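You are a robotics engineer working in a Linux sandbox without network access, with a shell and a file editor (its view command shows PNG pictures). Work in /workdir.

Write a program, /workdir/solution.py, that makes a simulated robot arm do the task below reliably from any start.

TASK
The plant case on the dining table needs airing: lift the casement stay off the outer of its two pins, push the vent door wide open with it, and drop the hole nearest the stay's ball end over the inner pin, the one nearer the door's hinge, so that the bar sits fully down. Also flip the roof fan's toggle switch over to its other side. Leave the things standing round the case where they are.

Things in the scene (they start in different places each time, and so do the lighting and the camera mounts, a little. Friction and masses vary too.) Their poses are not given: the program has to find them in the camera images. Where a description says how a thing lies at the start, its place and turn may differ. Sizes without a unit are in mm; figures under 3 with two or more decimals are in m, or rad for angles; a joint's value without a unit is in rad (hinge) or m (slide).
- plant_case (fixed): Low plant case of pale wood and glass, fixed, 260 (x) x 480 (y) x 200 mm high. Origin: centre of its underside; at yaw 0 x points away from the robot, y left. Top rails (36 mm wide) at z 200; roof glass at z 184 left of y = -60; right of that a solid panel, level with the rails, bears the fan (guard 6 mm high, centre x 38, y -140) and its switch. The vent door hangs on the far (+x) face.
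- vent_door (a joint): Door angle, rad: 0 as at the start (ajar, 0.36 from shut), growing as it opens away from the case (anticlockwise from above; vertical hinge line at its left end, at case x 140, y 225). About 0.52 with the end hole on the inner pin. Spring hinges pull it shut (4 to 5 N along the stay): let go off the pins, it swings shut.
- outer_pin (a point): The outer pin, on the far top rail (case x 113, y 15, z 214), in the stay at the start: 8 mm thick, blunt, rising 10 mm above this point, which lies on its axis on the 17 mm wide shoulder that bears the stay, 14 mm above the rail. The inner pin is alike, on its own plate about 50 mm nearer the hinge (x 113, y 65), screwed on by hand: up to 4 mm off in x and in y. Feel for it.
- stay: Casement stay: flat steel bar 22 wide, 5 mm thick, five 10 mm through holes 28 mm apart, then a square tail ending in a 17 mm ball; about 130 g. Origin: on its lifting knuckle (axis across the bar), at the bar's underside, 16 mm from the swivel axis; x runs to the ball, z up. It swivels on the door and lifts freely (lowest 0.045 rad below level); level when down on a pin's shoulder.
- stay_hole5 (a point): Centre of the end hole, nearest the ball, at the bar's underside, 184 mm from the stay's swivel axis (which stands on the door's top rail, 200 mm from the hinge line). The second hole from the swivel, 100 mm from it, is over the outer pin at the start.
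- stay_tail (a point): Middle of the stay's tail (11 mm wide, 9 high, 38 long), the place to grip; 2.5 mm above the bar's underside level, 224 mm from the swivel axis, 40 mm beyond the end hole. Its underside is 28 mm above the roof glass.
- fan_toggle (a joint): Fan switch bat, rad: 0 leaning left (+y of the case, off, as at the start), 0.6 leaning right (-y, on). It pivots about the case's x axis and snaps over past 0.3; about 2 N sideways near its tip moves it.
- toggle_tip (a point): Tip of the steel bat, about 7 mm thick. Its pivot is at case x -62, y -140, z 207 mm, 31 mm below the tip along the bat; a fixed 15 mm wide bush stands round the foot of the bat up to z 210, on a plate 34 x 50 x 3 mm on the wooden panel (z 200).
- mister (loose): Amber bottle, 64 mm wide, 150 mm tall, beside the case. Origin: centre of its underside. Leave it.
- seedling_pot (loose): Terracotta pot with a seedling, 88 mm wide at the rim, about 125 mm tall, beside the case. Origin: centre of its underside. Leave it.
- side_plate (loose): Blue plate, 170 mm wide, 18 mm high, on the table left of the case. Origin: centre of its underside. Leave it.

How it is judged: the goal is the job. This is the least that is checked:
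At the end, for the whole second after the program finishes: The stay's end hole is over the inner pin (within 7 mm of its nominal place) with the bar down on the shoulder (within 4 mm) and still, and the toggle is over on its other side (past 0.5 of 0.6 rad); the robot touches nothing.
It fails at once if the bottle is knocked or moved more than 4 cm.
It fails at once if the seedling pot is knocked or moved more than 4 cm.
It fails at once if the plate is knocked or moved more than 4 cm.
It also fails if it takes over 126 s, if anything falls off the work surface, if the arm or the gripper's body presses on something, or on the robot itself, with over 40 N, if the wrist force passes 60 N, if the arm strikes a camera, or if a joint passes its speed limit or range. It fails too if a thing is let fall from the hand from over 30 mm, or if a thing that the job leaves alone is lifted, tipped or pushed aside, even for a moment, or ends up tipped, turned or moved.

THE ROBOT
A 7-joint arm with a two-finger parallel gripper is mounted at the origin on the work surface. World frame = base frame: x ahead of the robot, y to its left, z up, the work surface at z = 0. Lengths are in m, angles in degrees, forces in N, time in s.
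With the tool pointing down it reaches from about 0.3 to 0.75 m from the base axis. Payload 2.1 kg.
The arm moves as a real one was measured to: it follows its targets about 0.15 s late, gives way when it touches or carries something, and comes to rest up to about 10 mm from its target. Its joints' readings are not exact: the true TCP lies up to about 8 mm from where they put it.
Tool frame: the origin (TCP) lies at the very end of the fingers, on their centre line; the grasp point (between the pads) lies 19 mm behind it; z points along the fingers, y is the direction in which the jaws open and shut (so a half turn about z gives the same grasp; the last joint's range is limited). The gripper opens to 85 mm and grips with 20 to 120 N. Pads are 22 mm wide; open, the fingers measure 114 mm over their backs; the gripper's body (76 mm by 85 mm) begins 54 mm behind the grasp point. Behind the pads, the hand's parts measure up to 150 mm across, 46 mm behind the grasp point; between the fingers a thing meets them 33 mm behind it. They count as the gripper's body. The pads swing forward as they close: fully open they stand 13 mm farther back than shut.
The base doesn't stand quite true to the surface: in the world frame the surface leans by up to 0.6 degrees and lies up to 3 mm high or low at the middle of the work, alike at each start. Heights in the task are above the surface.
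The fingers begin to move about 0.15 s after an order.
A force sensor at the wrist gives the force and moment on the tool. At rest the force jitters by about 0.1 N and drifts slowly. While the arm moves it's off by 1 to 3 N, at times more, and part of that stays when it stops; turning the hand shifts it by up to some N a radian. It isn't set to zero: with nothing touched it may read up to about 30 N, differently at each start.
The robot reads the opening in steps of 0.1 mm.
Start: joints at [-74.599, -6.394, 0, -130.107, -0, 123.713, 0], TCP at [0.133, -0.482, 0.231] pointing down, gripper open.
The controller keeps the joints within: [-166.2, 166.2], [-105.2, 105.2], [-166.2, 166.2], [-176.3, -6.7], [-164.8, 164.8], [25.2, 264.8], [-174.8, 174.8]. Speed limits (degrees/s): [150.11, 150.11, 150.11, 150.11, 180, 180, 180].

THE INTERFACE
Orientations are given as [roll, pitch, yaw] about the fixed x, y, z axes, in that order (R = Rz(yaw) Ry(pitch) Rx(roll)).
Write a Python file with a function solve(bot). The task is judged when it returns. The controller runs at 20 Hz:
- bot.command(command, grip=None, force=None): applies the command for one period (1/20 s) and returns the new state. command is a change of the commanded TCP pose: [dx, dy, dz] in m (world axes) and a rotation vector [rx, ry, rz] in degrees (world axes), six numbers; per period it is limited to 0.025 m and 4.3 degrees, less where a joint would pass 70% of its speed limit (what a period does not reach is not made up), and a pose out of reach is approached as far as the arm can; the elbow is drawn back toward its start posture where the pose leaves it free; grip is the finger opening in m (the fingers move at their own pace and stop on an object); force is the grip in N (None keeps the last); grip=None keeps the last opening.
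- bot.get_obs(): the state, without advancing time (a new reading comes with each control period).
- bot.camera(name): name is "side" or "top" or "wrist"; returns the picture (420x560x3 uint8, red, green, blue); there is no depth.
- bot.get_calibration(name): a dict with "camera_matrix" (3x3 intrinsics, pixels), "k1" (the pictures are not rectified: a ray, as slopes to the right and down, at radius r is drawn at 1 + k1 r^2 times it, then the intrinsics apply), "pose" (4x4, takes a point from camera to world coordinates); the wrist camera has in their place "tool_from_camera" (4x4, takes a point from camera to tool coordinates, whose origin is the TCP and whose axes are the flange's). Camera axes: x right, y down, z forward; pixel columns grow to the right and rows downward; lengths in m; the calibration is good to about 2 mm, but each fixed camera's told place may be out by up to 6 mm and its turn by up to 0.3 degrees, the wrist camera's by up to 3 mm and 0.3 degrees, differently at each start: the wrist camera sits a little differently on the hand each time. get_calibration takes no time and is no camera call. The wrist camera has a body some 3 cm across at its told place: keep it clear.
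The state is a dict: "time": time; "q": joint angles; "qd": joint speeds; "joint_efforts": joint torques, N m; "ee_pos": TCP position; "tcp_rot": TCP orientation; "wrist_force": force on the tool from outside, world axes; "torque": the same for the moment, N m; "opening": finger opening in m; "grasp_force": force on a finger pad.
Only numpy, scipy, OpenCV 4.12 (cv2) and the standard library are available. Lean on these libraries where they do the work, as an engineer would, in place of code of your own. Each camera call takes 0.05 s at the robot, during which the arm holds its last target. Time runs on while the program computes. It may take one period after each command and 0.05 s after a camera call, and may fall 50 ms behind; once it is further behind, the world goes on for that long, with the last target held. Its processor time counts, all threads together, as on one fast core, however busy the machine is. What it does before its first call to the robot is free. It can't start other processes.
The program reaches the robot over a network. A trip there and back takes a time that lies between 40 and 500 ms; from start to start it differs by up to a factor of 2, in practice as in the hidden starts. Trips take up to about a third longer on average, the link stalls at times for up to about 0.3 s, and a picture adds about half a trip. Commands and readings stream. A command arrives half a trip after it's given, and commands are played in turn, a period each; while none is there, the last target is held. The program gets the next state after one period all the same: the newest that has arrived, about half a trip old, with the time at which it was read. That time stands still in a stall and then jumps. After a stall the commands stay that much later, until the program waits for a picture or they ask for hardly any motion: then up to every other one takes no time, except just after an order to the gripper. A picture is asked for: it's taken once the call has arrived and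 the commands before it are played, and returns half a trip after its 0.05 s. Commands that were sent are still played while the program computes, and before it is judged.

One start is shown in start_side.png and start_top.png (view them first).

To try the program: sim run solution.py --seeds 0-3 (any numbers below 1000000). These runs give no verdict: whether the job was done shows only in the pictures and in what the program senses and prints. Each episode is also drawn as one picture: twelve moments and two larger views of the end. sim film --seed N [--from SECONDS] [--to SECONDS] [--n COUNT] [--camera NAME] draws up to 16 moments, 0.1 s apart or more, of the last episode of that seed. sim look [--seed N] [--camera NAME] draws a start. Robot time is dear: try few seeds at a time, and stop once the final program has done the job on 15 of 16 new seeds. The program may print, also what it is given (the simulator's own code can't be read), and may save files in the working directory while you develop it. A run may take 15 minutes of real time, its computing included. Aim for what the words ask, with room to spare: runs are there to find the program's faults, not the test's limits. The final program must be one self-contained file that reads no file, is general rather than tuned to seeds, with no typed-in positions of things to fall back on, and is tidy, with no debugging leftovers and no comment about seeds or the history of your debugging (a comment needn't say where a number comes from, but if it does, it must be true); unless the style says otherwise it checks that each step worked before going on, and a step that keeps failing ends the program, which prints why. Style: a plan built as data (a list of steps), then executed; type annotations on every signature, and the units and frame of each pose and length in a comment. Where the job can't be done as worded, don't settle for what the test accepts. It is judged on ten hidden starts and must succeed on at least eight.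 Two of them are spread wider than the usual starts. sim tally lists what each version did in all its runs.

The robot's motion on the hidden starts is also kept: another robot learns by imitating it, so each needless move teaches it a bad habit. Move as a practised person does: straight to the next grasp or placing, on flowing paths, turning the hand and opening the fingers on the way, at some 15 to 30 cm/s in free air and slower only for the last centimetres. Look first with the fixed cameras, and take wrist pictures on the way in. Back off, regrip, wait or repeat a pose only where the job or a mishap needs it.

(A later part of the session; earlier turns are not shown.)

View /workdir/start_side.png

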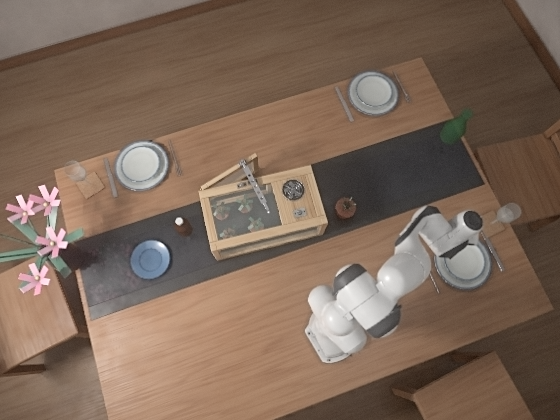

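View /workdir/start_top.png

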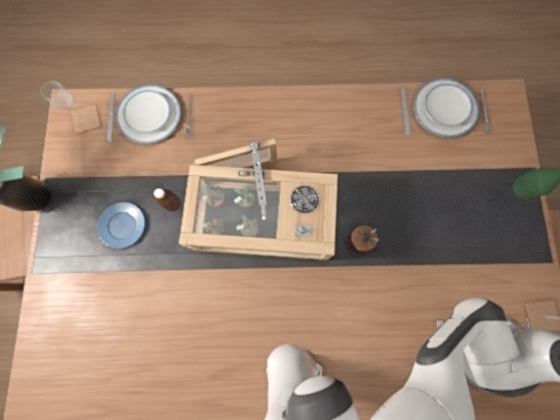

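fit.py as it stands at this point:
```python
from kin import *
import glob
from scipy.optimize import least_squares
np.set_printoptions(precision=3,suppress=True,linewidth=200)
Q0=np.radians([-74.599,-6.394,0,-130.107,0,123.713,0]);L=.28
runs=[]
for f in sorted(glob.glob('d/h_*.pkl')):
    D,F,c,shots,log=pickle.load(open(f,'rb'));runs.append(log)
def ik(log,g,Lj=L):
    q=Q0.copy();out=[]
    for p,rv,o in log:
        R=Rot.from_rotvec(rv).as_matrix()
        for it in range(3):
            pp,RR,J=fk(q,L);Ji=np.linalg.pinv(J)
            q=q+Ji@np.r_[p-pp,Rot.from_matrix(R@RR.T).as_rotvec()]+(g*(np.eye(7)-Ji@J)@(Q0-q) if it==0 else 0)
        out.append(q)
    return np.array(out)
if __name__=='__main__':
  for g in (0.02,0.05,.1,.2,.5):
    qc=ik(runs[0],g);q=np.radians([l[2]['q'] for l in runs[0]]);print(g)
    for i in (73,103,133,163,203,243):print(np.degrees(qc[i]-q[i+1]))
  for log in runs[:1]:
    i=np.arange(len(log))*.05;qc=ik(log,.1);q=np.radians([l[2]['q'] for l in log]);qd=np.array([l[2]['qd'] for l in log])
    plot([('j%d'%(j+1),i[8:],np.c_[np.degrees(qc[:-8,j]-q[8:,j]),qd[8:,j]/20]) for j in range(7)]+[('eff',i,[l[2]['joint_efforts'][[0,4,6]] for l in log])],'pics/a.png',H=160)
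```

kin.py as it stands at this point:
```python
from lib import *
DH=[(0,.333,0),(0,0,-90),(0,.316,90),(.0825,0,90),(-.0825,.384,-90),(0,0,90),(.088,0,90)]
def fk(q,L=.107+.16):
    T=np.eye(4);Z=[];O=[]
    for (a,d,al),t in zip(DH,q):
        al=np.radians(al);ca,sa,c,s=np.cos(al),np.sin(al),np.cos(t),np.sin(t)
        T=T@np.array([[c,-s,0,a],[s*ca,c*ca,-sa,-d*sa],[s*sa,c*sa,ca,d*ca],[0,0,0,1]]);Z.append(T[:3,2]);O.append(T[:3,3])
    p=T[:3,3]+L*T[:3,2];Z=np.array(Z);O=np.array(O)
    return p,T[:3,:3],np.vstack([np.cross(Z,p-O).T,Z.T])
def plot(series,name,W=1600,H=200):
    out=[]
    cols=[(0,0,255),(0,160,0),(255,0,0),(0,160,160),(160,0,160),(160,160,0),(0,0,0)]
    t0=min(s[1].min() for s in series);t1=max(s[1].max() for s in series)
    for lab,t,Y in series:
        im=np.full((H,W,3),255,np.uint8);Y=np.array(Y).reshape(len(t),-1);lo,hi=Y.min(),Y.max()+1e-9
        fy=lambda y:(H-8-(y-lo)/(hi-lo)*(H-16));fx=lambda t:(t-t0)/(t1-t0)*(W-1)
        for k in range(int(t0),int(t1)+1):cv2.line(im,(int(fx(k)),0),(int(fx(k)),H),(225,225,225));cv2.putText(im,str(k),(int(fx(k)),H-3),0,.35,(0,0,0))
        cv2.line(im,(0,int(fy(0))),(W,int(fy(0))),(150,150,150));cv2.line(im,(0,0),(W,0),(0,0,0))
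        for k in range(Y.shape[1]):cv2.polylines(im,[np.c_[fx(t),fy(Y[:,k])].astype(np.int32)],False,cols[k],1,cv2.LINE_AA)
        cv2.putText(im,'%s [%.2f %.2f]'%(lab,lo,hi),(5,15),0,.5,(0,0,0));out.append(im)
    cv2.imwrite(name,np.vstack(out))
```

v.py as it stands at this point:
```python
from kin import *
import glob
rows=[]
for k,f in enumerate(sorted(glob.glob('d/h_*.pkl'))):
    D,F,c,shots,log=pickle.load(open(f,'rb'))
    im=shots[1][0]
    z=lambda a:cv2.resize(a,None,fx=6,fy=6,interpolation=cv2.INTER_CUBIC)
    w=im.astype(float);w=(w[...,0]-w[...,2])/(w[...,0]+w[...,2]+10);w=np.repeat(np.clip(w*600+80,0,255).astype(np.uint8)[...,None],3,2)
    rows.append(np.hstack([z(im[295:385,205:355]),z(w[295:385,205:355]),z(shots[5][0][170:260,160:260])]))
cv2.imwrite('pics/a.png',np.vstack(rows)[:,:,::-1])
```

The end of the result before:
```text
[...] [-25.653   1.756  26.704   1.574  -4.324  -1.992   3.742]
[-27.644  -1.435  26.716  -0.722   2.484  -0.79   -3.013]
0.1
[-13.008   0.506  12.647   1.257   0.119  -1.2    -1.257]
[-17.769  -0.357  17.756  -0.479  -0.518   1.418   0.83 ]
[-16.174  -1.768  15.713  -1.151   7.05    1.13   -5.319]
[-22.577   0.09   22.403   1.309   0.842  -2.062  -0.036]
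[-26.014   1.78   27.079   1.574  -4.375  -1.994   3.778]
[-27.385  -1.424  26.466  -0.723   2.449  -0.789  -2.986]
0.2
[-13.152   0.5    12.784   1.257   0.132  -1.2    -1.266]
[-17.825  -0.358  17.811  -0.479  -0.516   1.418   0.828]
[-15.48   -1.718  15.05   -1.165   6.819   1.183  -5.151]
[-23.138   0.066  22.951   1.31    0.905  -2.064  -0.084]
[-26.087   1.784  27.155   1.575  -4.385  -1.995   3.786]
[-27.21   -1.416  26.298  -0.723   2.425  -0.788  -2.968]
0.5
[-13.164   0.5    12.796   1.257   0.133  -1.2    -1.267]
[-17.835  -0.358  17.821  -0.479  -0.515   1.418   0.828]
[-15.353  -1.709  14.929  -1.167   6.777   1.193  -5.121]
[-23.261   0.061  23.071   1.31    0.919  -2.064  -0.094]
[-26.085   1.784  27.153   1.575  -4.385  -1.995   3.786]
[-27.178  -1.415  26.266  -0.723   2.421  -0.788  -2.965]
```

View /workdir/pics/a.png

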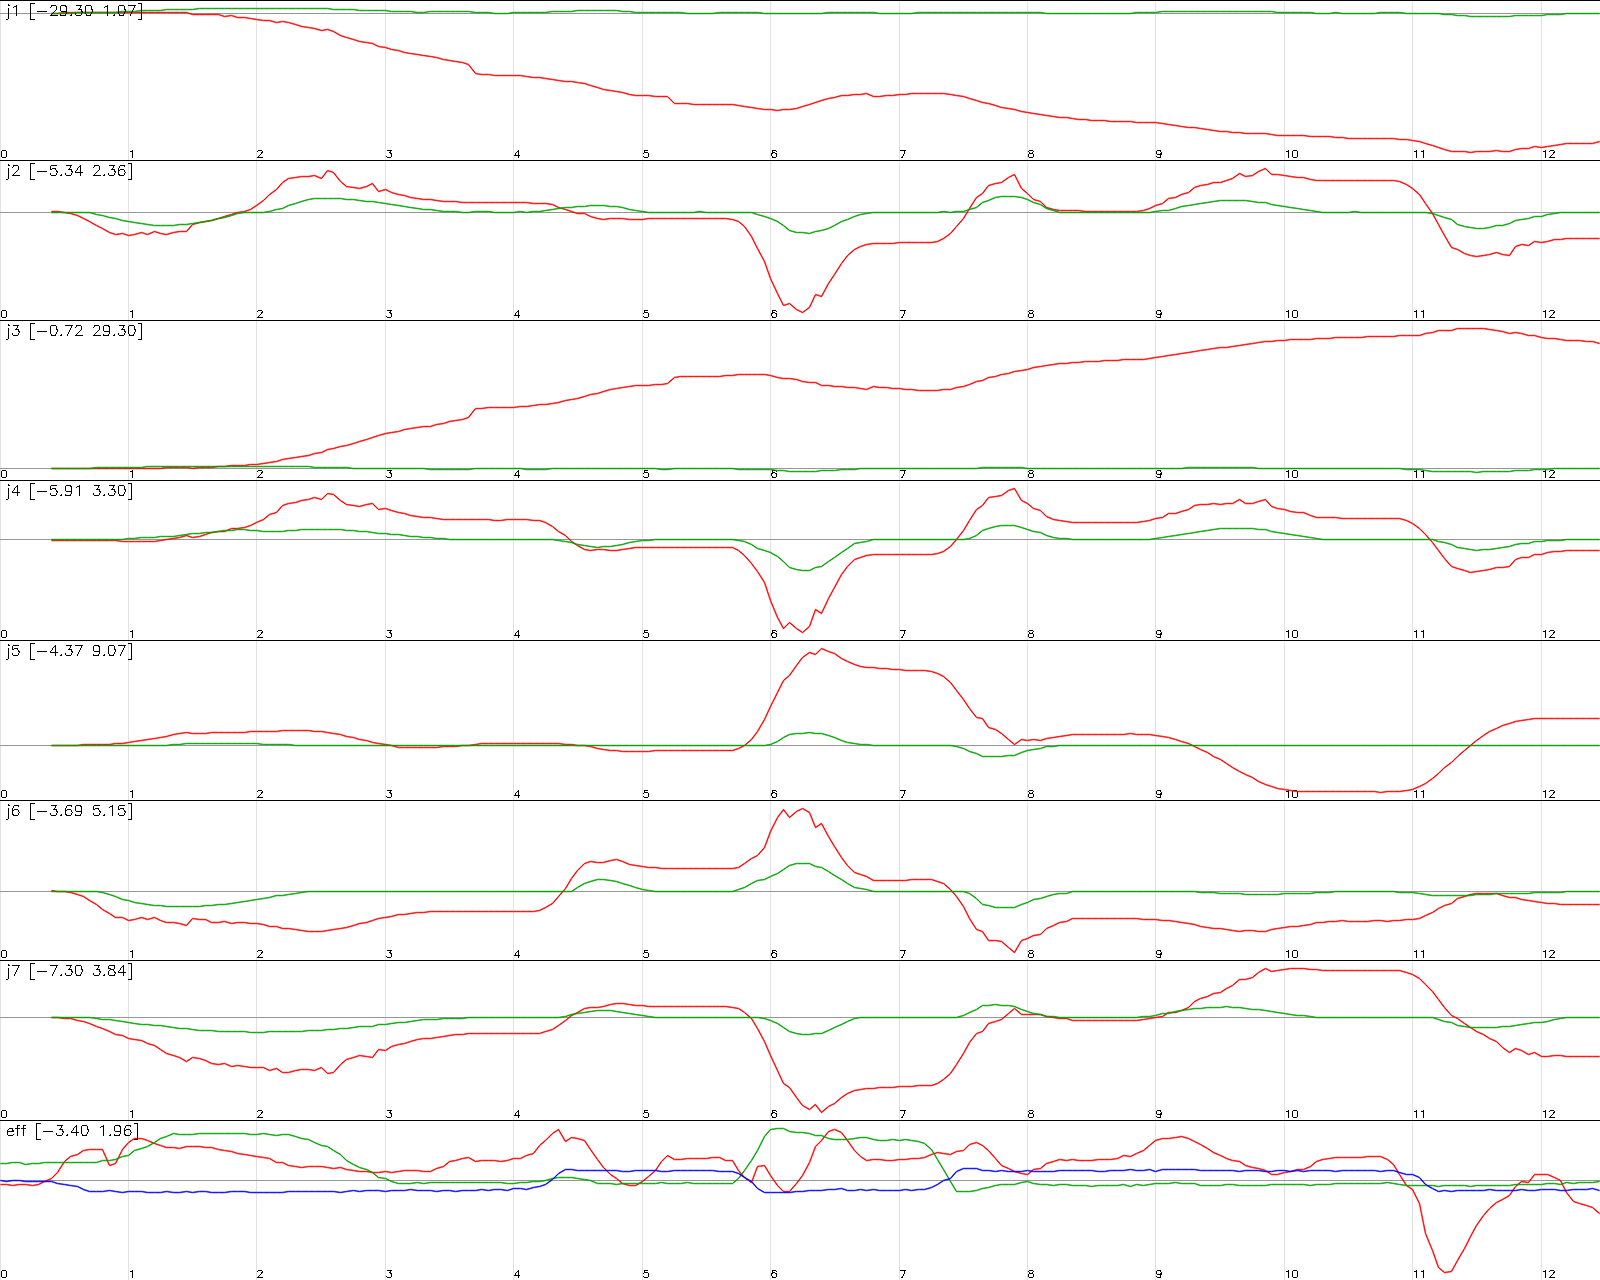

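```bash
cd /workdir; cat > fit2.py <<'E'
from fit import *
def ik3(P,Rs,g):
    q=Q0.copy();out=[]
    for p,R in zip(P,Rs):
        for it in range(2):
            pp,RR,J=fk(q,L);Ji=np.linalg.pinv(J);n=np.zeros(7);n[2]=-q[2]
            q=q+Ji@np.r_[p-pp,Rot.from_matrix(R@RR.T).as_rotvec()]+(g*(np.eye(7)-Ji@J)@n if it==0 else 0)
        out.append(q)
    return np.array(out)
def prep(log):
    t=np.array([l[2]['time'] for l in log]);idx=[];pos=[]
    for i in range(len(log)):
        if i and t[i]-t[i-1]>.38: idx+=[i-1]*int(round((t[i]-t[i-1])/.05)-1)
        pos.append(len(idx));idx.append(i)
    P=np.array([log[i][0] for i in idx]);Rs=Rot.from_rotvec([log[i][1] for i in idx]).as_matrix()
    return P,Rs,np.array(pos),t
R_=[prep(l) for l in runs]
if __name__=='__main__':
  for g in (0.01,.02,.03,.05):
    P,Rs,pos,t=R_[0];qc=ik3(P,Rs,g)[pos];q=np.radians([l[2]['q'] for l in runs[0]]);print(g)
    for i in (73,103,133,163,203,243):print(np.degrees(qc[i]-q[i+1]),np.degrees(q[i+1,2]))
  for log in runs: print(np.array([l[2]['q'][2] for l in log])[::8])
E
python3 fit2.py
```

```text
0.01
[-7.1    0.692  6.979  1.254 -0.385 -1.186 -0.875] 11.88877205553772
[-7.898 -0.227  8.003 -0.48  -0.862  1.421  1.084] 10.880894129320783
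[-8.502 -1.332  8.365 -1.294  4.548  1.669 -3.504] 2.017651077190825
[-9.727  0.473  9.828  1.301 -0.488 -2.026  0.961] 2.9891257116281333
[-8.672  1.034  9.167  1.556 -2.244 -1.92   2.276] 5.583102386442384
[-8.299 -1.017  8.025 -0.734  0.056 -0.741 -1.163] -6.754001769086548
0.02
[-3.735  0.773  3.743  1.253 -0.656 -1.18  -0.67 ] 11.88877205553772
[-2.59  -0.184  2.751 -0.48  -1.03   1.423  1.208] 10.880894129320783
[-2.753 -1.169  2.839 -1.387  2.718  2.011 -2.172] 2.017651077190825
[-3.681  0.559  3.9    1.299 -1.061 -2.019  1.391] 2.9891257116281333
[-2.436  0.919  2.754  1.553 -1.581 -1.91   1.809] 5.583102386442384
[-2.734 -1.032  2.64  -0.734 -0.614 -0.742 -0.653] -6.754001769086548
0.03
[-0.968  0.827  1.079  1.252 -0.873 -1.176 -0.506] 11.88877205553772
[ 1.112 -0.162 -0.911 -0.48  -1.142  1.423  1.291] 10.880894129320783
[ 0.558 -1.135 -0.349 -1.435  1.668  2.188 -1.407] 2.017651077190825
[-0.806  0.581  1.081  1.298 -1.328 -2.017  1.592] 2.9891257116281333
[ 0.231  0.891  0.013  1.552 -1.305 -1.907  1.614] 5.583102386442384
[-1.106 -1.048  1.064 -0.733 -0.811 -0.744 -0.502] -6.754001769086548
0.05
[ 3.184  0.887 -2.922  1.251 -1.189 -1.172 -0.266] 11.88877205553772
[ 5.536 -0.146 -5.291 -0.48  -1.274  1.424  1.388] 10.880894129320783
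[ 3.477 -1.141 -3.161 -1.475  0.737  2.332 -0.729] 2.017651077190825
[ 1.205  0.59  -0.892  1.298 -1.513 -2.016  1.731] 2.9891257116281333
[ 2.242  0.876 -2.054  1.552 -1.098 -1.906  1.469] 5.583102386442384
[-0.855 -1.05   0.822 -0.733 -0.841 -0.745 -0.479] -6.754001769086548
[-0.001  0.002  0.512  2.578  6.103 10.077 13.437 15.155 15.235 14.071 11.725 11.13  11.13  10.881  9.381  7.912  3.66   1.288  1.178  1.18   2.931  2.99   2.988  3.06   4.837  5.582  5.293  5.193
  2.896 -2.663 -6.399 -6.755]
[ 0.     0.002  0.432  2.654  7.881 14.124 20.17  23.361 23.662 22.317 17.578 16.345 15.747 13.937 11.739 10.599  8.94   6.584  6.484  6.     5.511  4.347  4.296  4.125  4.125  4.124  3.388  3.332
  2.206 -1.072 -3.888 -4.513]
[ 0.001  0.001  0.16   2.246  6.092 10.64  16.038 19.47  20.056 18.932 15.071 14.327 14.141 13.957 11.401 10.508  8.301  5.229  5.177  4.903  4.904  4.174  4.147  4.013  4.106  4.546  4.408  4.371
  3.867 -0.101 -4.368 -5.337]
```

```bash
cd /workdir; cat > fit3.py <<'E'
from fit2 import *
KQ=np.array([40,30,50,25,35,25,10.]);KX=np.array([400,400,400,15,15,15.])
QC=[ik3(P,Rs,.03) for P,Rs,_,_ in R_]
JS=[np.array([fk(q,L)[2] for q in qc]) for qc in QC]
def sim(x,k):
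    f=x[:7];kx=KX*np.r_[[x[7]]*3,[x[8]]*3];lev=x[9];tau=x[10]
    qc=QC[k];q=Q0.copy();out=[]
    J=JS[k].copy();z=np.array([0,0,-1.])*(lev-L)
    J[:,:3]+=np.cross(J[:,3:].transpose(0,2,1),z).transpose(0,2,1)
    Ks=np.diag(KQ)+np.einsum('nij,i,nik->njk',J,kx,J);d=np.zeros(7)
    for i in range(len(qc)):
        K=Ks[i];A=K*(1+tau/.05);b=K@(qc[i]-q)
        for it in range(6):
            for j in range(7):
                r=b[j]-A[j]@d+A[j,j]*d[j];d[j]=np.sign(r)*max(abs(r)-f[j],0)/A[j,j]
        q=q+d;out.append(q)
    return np.array(out)
def res(x,show=False):
    r=[];S=[]
    for k,log in enumerate(runs):
        q=sim(x,k);P,Rs,pos,t=R_[k]
        E=np.array([l[2]['ee_pos'] for l in log]);RE=Rot.from_euler('xyz',[l[2]['tcp_rot'] for l in log],degrees=True)
        e=np.einsum('nij,nj->ni',JS[k],q-QC[k]);Pm=P+e[:,:3];Rm=(Rot.from_rotvec(e[:,3:])*Rot.from_matrix(Rs)*Rot.from_euler('x',180,degrees=True)).as_rotvec()
        tt=(t-t[0])*20-x[11+k];ii=np.arange(len(P))
        Pi=np.array([np.interp(tt,ii,Pm[:,a]) for a in range(3)]).T;Ri=np.array([np.interp(tt,ii,Rm[:,a]) for a in range(3)]).T
        v=np.linalg.norm(np.gradient(Pi,axis=0),axis=1)*20
        rr=np.c_[(Pi-E)*1e3,3*np.degrees(Ri-(RE*Rot.from_euler('x',180,degrees=True)).as_rotvec())]/(1+v[:,None]/.03);r.append(rr.ravel());S.append(('r',t,rr))
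    if show:plot(S,'pics/a.png',H=300)
    return np.concatenate(r)
if __name__=='__main__':
    x=np.r_[1,1,1,1,.9,.4,.35,1,1,.107,.08,6,6,6]
    s=least_squares(res,x,loss='soft_l1',f_scale=.5,diff_step=1e-2,max_nfev=25,x_scale=np.abs(x));print(s.x,np.median(abs(s.fun)),s.fun.std());res(s.x,True)
E
time python3 fit3.py
```

View /workdir/pics/a.png

```text
[ 1.243  0.916  0.081  1.667  0.931  0.921  0.478  3.213  1.406  0.086  0.059  8.078  7.875 10.947] 0.26192819960724656 0.8092740872476524

real	0m31.213s
user	0m34.646s
sys	0m0.133s
```

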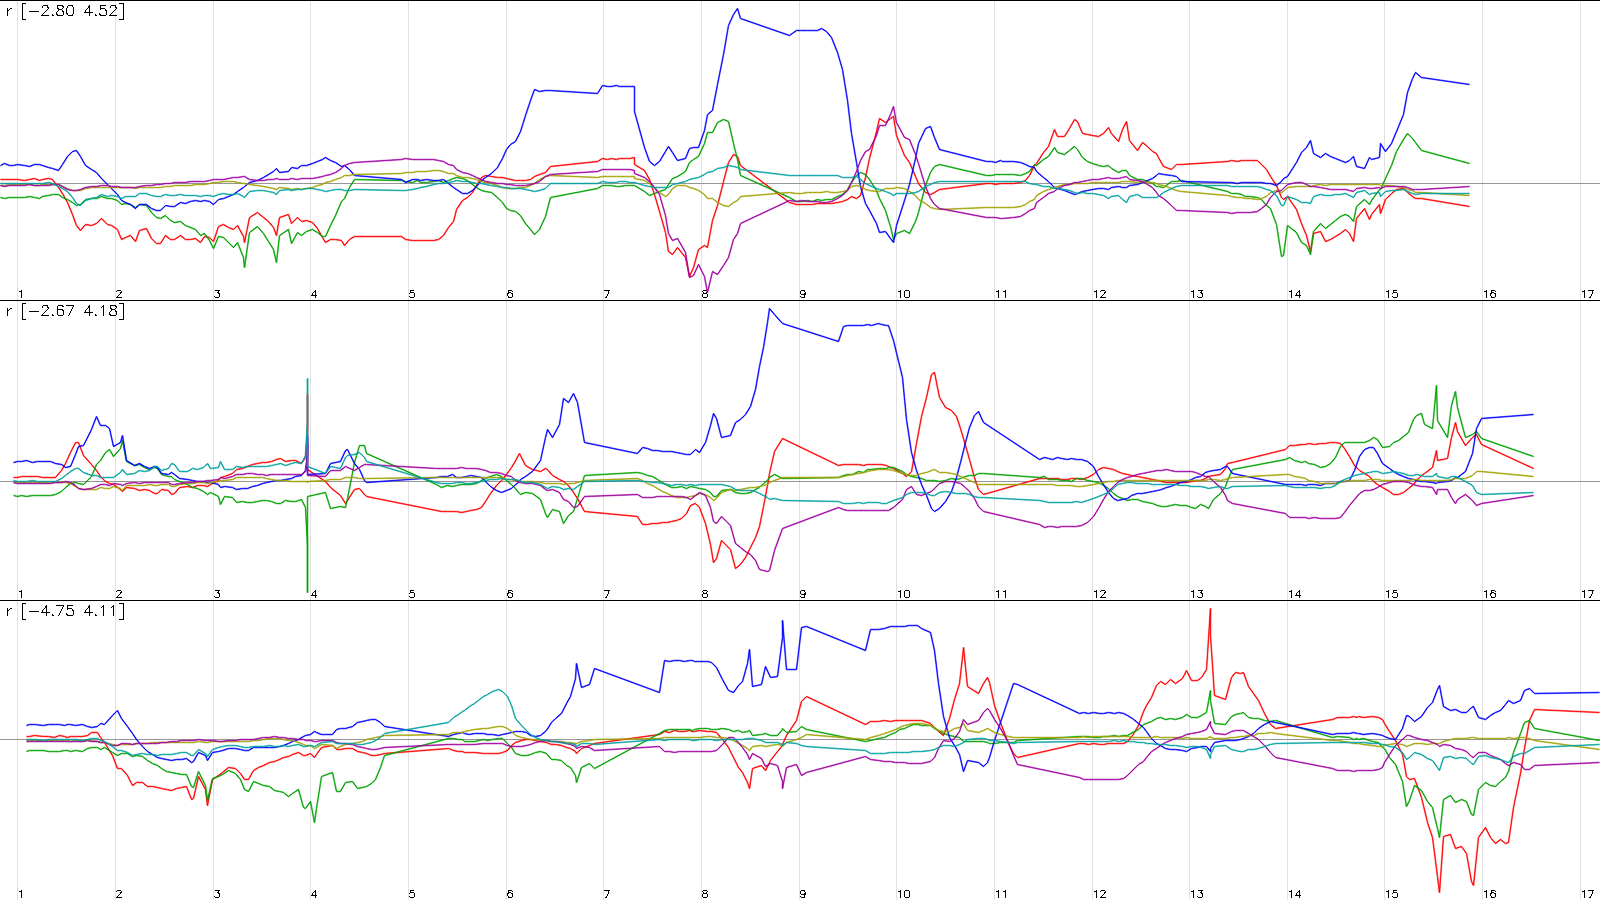

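```bash
cd /workdir; cat > v.py <<'E'
from kin import *
import glob
rows=[]
def tool(o):
    T=np.eye(4);T[:3,:3]=Rot.from_euler('xyz',o['tcp_rot'],degrees=True).as_matrix();T[:3,3]=o['ee_pos'];return T
for k,f in enumerate(sorted(glob.glob('d/h_*.pkl'))):
    D,F,c,shots,log=pickle.load(open(f,'rb'));r=[]
    for s in (0,1):
        im,o=shots[s]
        v=plan_view(im,c['camera_matrix'],c['k1'],tool(o)@c['tool_from_camera'],F,np.arange(.2,-.15,-.0005),np.arange(.25,-.25,-.0005),.2)
        cv2.rectangle(v,(92,212),(620,588),(255,0,0));r.append(v)
    rows.append(np.hstack(r))
cv2.imwrite('pics/a.png',np.vstack(rows)[:,:,::-1])
E
python3 v.py
```

View /workdir/pics/a.png

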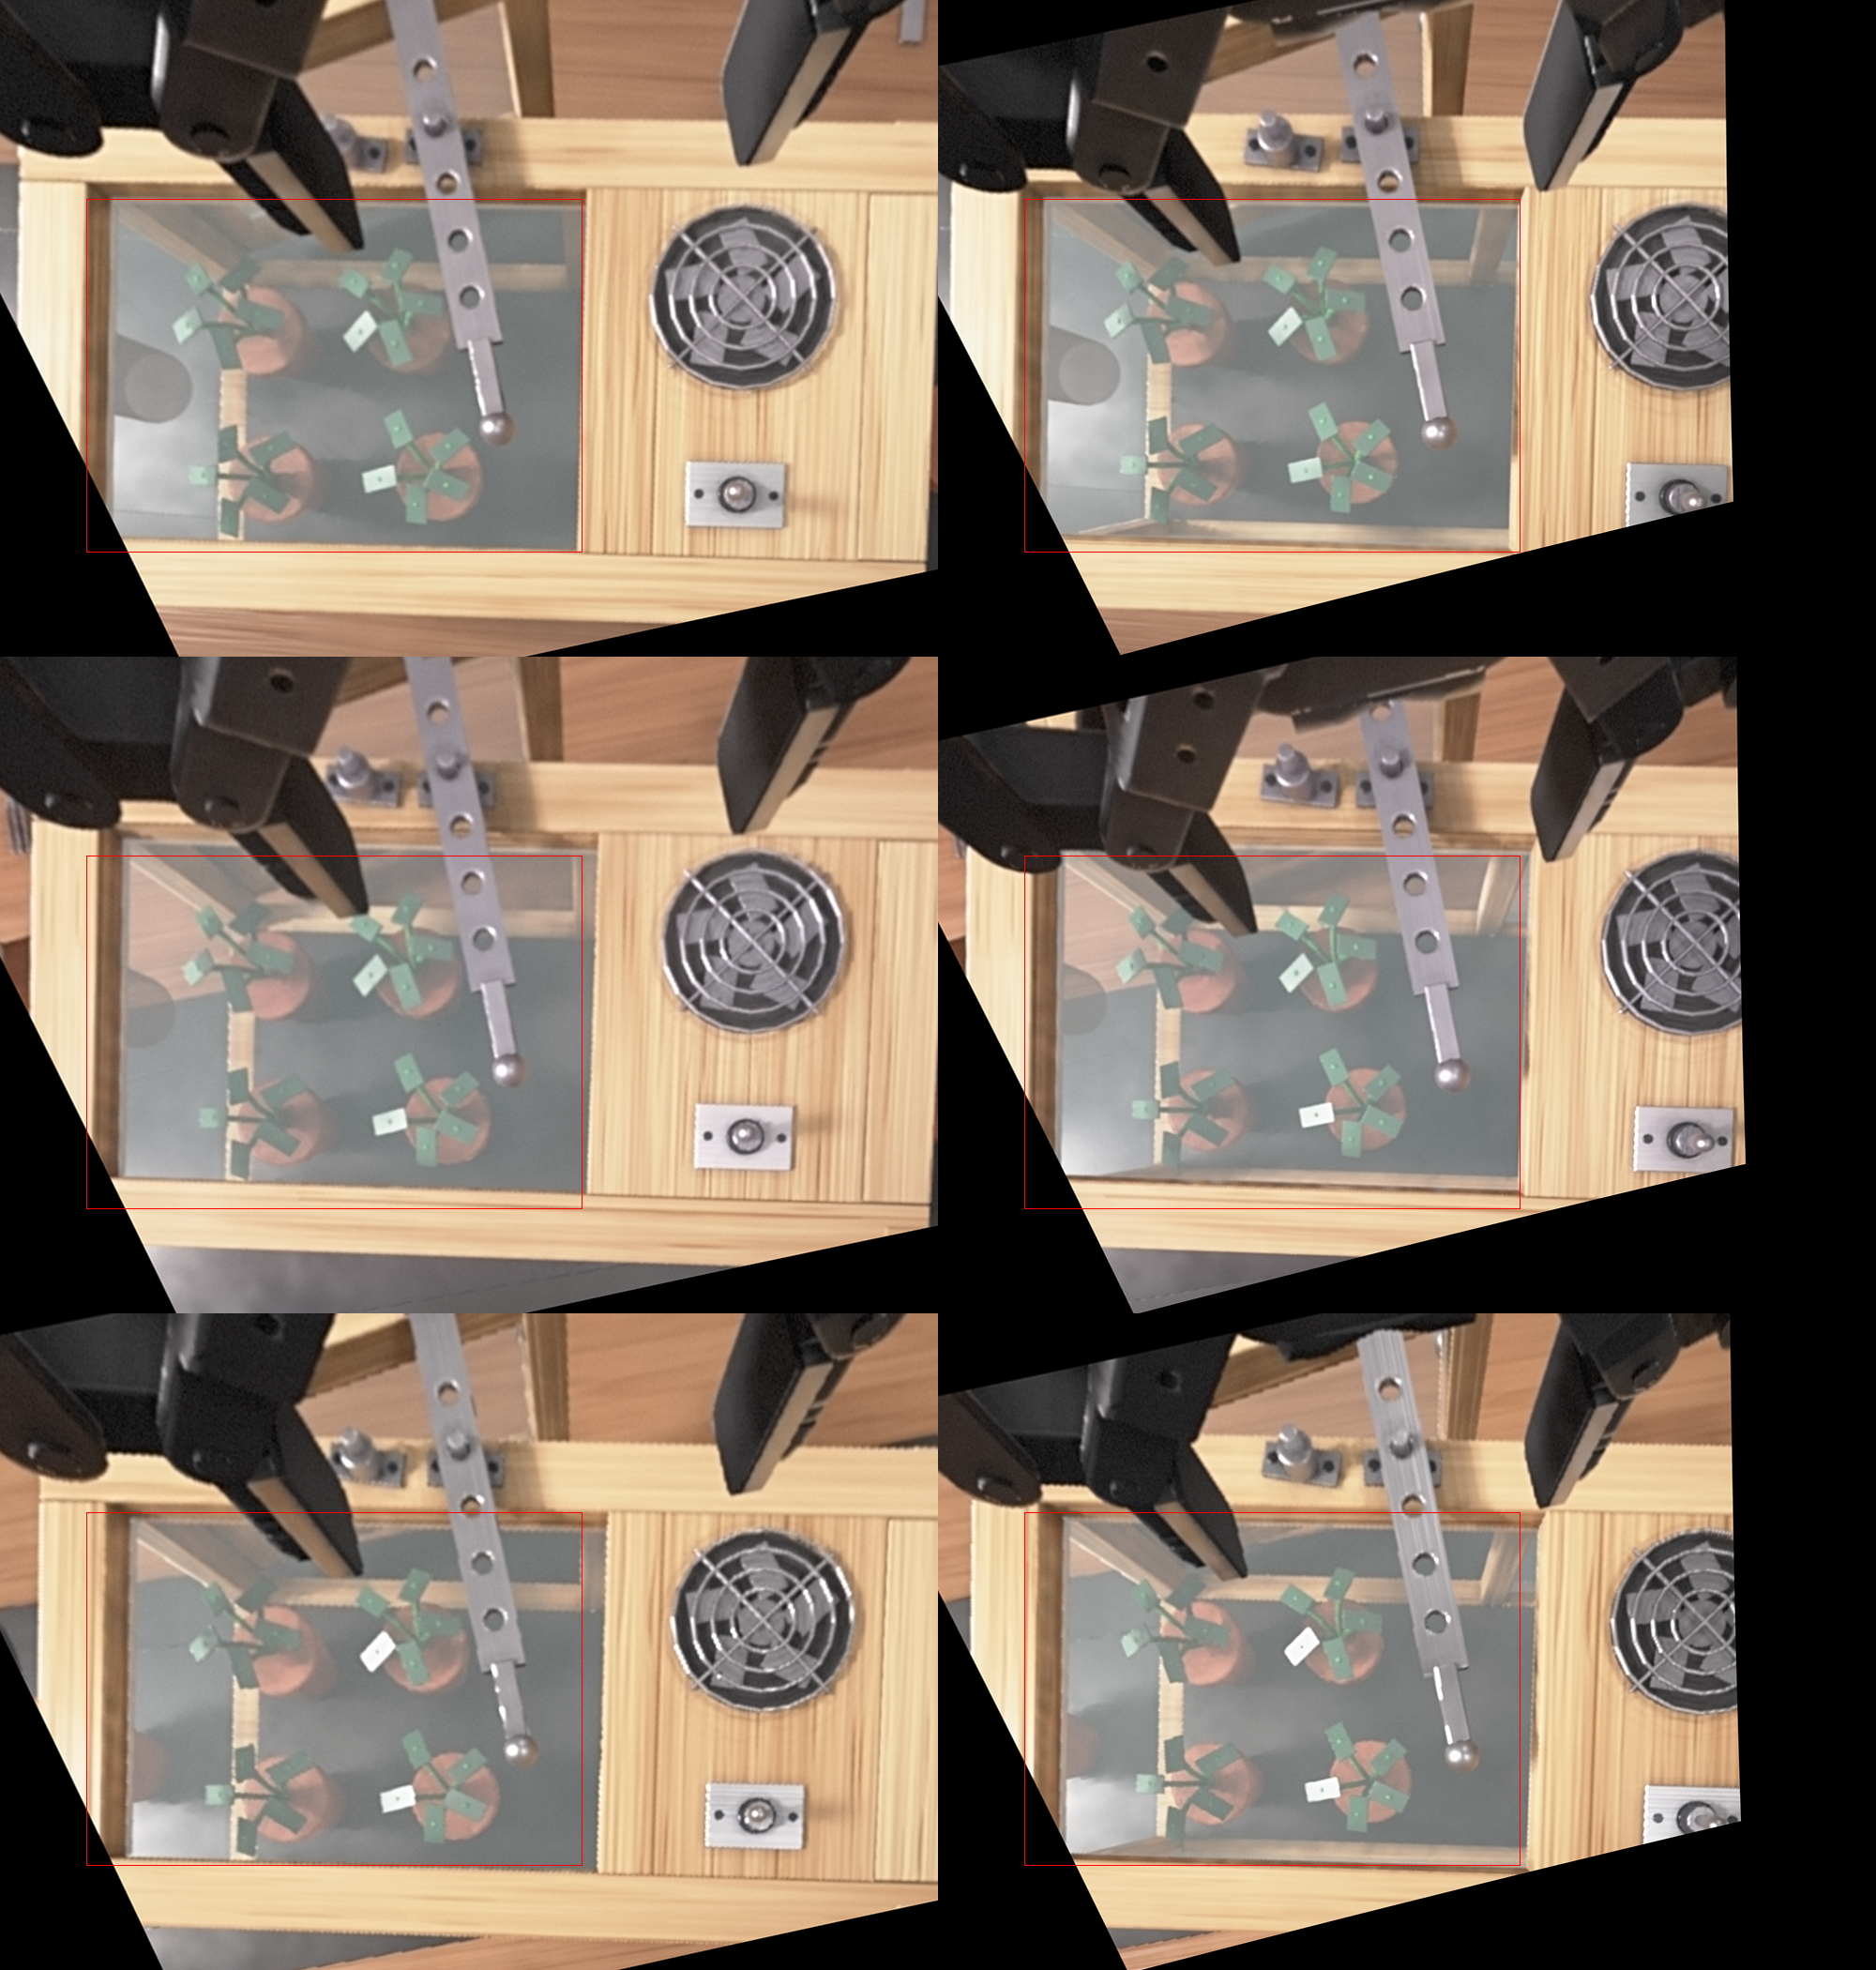

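```bash
cd /workdir; cat > vis.py <<'E'
from kin import *
from scipy.optimize import least_squares
from scipy import ndimage
import glob
np.set_printoptions(precision=2,suppress=True,linewidth=220)
def tool(o):
    T=np.eye(4);T[:3,:3]=Rot.from_euler('xyz',o['tcp_rot'],degrees=True).as_matrix();T[:3,3]=o['ee_pos'];return T
def pose(x):
    T=np.eye(4);T[:3,:3]=Rot.from_rotvec(x[3:6]).as_matrix();T[:3,3]=x[:3];return T
def ap(T,P): return P@T[:3,:3].T+T[:3,3]
def line(a,b,n,out):
    P=np.linspace(a,b,n)/1e3;return P,np.tile(np.array(b,float)-a,(n,1))/np.linalg.norm(np.array(b)-a),np.tile(out,(n,1))
def wall(a,b,top,bot,out,eye,step=3):
    z=bot if np.dot(eye[:2]*1e3-a,out)>0 else top
    return line([*a,z],[*b,z],max(3,int(np.linalg.norm(np.array(a)-b)/step)),[*out,0])
def ring(c,r,a0=0,a1=360,n=16):
    a=np.radians(np.linspace(a0,a1,n,endpoint=False)+(a1-a0)/n/2);o=np.c_[np.cos(a),np.sin(a),0*a]
    return (c+r*o)/1e3,np.c_[-o[:,1],o[:,0],0*a],o
def ball(c,r,eye,n=24):
    v=np.array(c)/1e3-eye;v/=np.linalg.norm(v);e1=np.array([1,0,0])-v*v[0];e1/=np.linalg.norm(e1);e2=np.cross(v,e1)
    a=np.linspace(-2.1,2.1,n)[:,None];o=np.cos(a)*e1+np.sin(a)*e2
    return (c+r*o)/1e3,np.cross(v,o),o
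def measure(img,prj,E,chan,reach):
    P,Tn,O=E;uv=prj(P);t=prj(P+1e-4*Tn)-uv;n=np.c_[-t[:,1],t[:,0]];n/=np.linalg.norm(n,axis=1,keepdims=True)
    n*=np.sign(((prj(P+1e-4*O)-uv)*n).sum(1))[:,None]
    s=np.arange(-reach-1,reach+1.01,.5);g=(uv[:,None]+s[None,:,None]*n[:,None]).astype(np.float32)
    pr=cv2.remap(img,g[...,0],g[...,1],cv2.INTER_CUBIC,borderValue=(np.nan,)*3);d=pr[:,2:]-pr[:,:-2];s=s[1:-1]
    d=np.linalg.norm(d,axis=2) if chan is None else d@chan
    ok=np.isfinite(d).all(1);d=np.nan_to_num(d);k=d[:,1:-1].argmax(1)+1;i=np.arange(len(k));a,b,c=d[i,k-1],d[i,k],d[i,k+1]
    ok&=(b>4)&(b>=a)&(b>=c);off=s[k]+.25*(a-c)/np.minimum(a-2*b+c,-1e-6)
    return P[ok],(uv+off[:,None]*n)[ok],n[ok]
WARM=np.array([-1,0,1.]);DARK=np.ones(3)/3
def finger_edges():
    E={}
    for s in(1,-1):
        y=s*42.7
        E['tip%d'%s]=(line([-7,y,-13],[8,y,-13],12,[0,-s,0]),DARK)
        E['far%d'%s]=(line([11,y,-18],[11,y,-40],14,[1,0,0]),DARK)
        E['end%d'%s]=(line([-11,y+s*1.5,-13],[-11,y+s*5.5,-13],6,[-1,0,0]),DARK)
    return E
def show(im,prj,M,name=None,z=3):
    v=cv2.resize(im,None,fx=z,fy=z,interpolation=cv2.INTER_CUBIC)
    for pr,m in zip(prj,M):
        for P,uv,n in m.values():
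            for a,b in zip(pr(P),uv):
                cv2.circle(v,tuple(np.round((a+.5)*z-.5).astype(int)),1,(255,0,0),-1);cv2.circle(v,tuple(np.round((b+.5)*z-.5).astype(int)),1,(0,255,0),-1)
    return v
def fit_fingers(im,c):
    img=im.astype(np.float32);T0=c['tool_from_camera'];x=np.zeros(3);E=finger_edges()
    mk=lambda x:(lambda P:project(P,c['camera_matrix'],c['k1'],pose(np.r_[x/1e3,0,0,0])@T0))
    for reach in(12,5,2.5):
        M={k:measure(img,mk(x),e,ch,reach) for k,(e,ch) in E.items()};P,uv,n=map(np.vstack,zip(*M.values()))
        x=least_squares(lambda x:((mk(x)(P)-uv)*n).sum(1),x,loss='cauchy',f_scale=reach/5).x
    print('fingers',x,{k:(len(P),round(float(np.median(((uv-mk(x)(P))*n).sum(1))),2)) for k,(P,uv,n) in M.items() if len(P)})
    return x,mk(x),M
if __name__=='__main__':
  V=[]
  for k,f in enumerate(sorted(glob.glob('d/h_*.pkl'))):
    D,F,c,shots,log=pickle.load(open(f,'rb'))
    for s in(0,1,2):
        x,pr,M=fit_fingers(shots[s][0],c)
    V.append(show(shots[2][0],[pr],[M],z=5)[1300:2000,300:2300])
  cv2.imwrite('pics/a.png',np.vstack(V)[:,:,::-1])
E
python3 vis.py
```

View /workdir/pics/a.png

```text
fingers [-0.05  0.22  2.02] {'tip1': (12, 0.07), 'far1': (14, -0.02), 'tip-1': (12, 0.06), 'far-1': (13, -0.06), 'end-1': (6, -0.56)}
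fingers [-0.    0.24  1.99] {'tip1': (12, 0.03), 'far1': (14, 0.0), 'tip-1': (12, -0.01), 'far-1': (13, -0.05), 'end-1': (1, -1.86)}
fingers [-0.06  0.25  2.  ] {'tip1': (12, 0.0), 'far1': (14, 0.05), 'tip-1': (12, 0.07), 'far-1': (13, -0.02)}
fingers [ 0.1   0.21 -1.75] {'tip1': (12, -0.04), 'far1': (14, 0.05), 'end1': (4, -2.36), 'tip-1': (12, 0.21), 'far-1': (12, -0.13), 'end-1': (1, 0.3)}
fingers [-0.03  0.21 -1.74] {'tip1': (12, -0.06), 'far1': (14, 0.05), 'tip-1': (12, 0.18), 'far-1': (12, -0.17), 'end-1': (2, -0.31)}
fingers [ 0.01  0.2  -1.68] {'tip1': (12, 0.02), 'far1': (14, -0.0), 'tip-1': (12, 0.12), 'far-1': (12, -0.13), 'end-1': (6, -0.8)}
fingers [-2.55  0.49 -0.12] {'tip1': (12, 0.01), 'far1': (14, 0.06), 'end1': (4, 0.79), 'tip-1': (12, -0.24), 'far-1': (13, 0.22), 'end-1': (4, -0.28)}
fingers [-2.72  0.5   0.12] {'tip1': (12, 0.21), 'far1': (14, -0.19), 'end1': (6, -0.94), 'tip-1': (12, -0.03), 'far-1': (13, 0.04), 'end-1': (4, 0.31)}
fingers [-2.54  0.51  0.09] {'tip1': (12, 0.16), 'far1': (14, -0.12), 'tip-1': (12, -0.22), 'far-1': (13, 0.2)}
```

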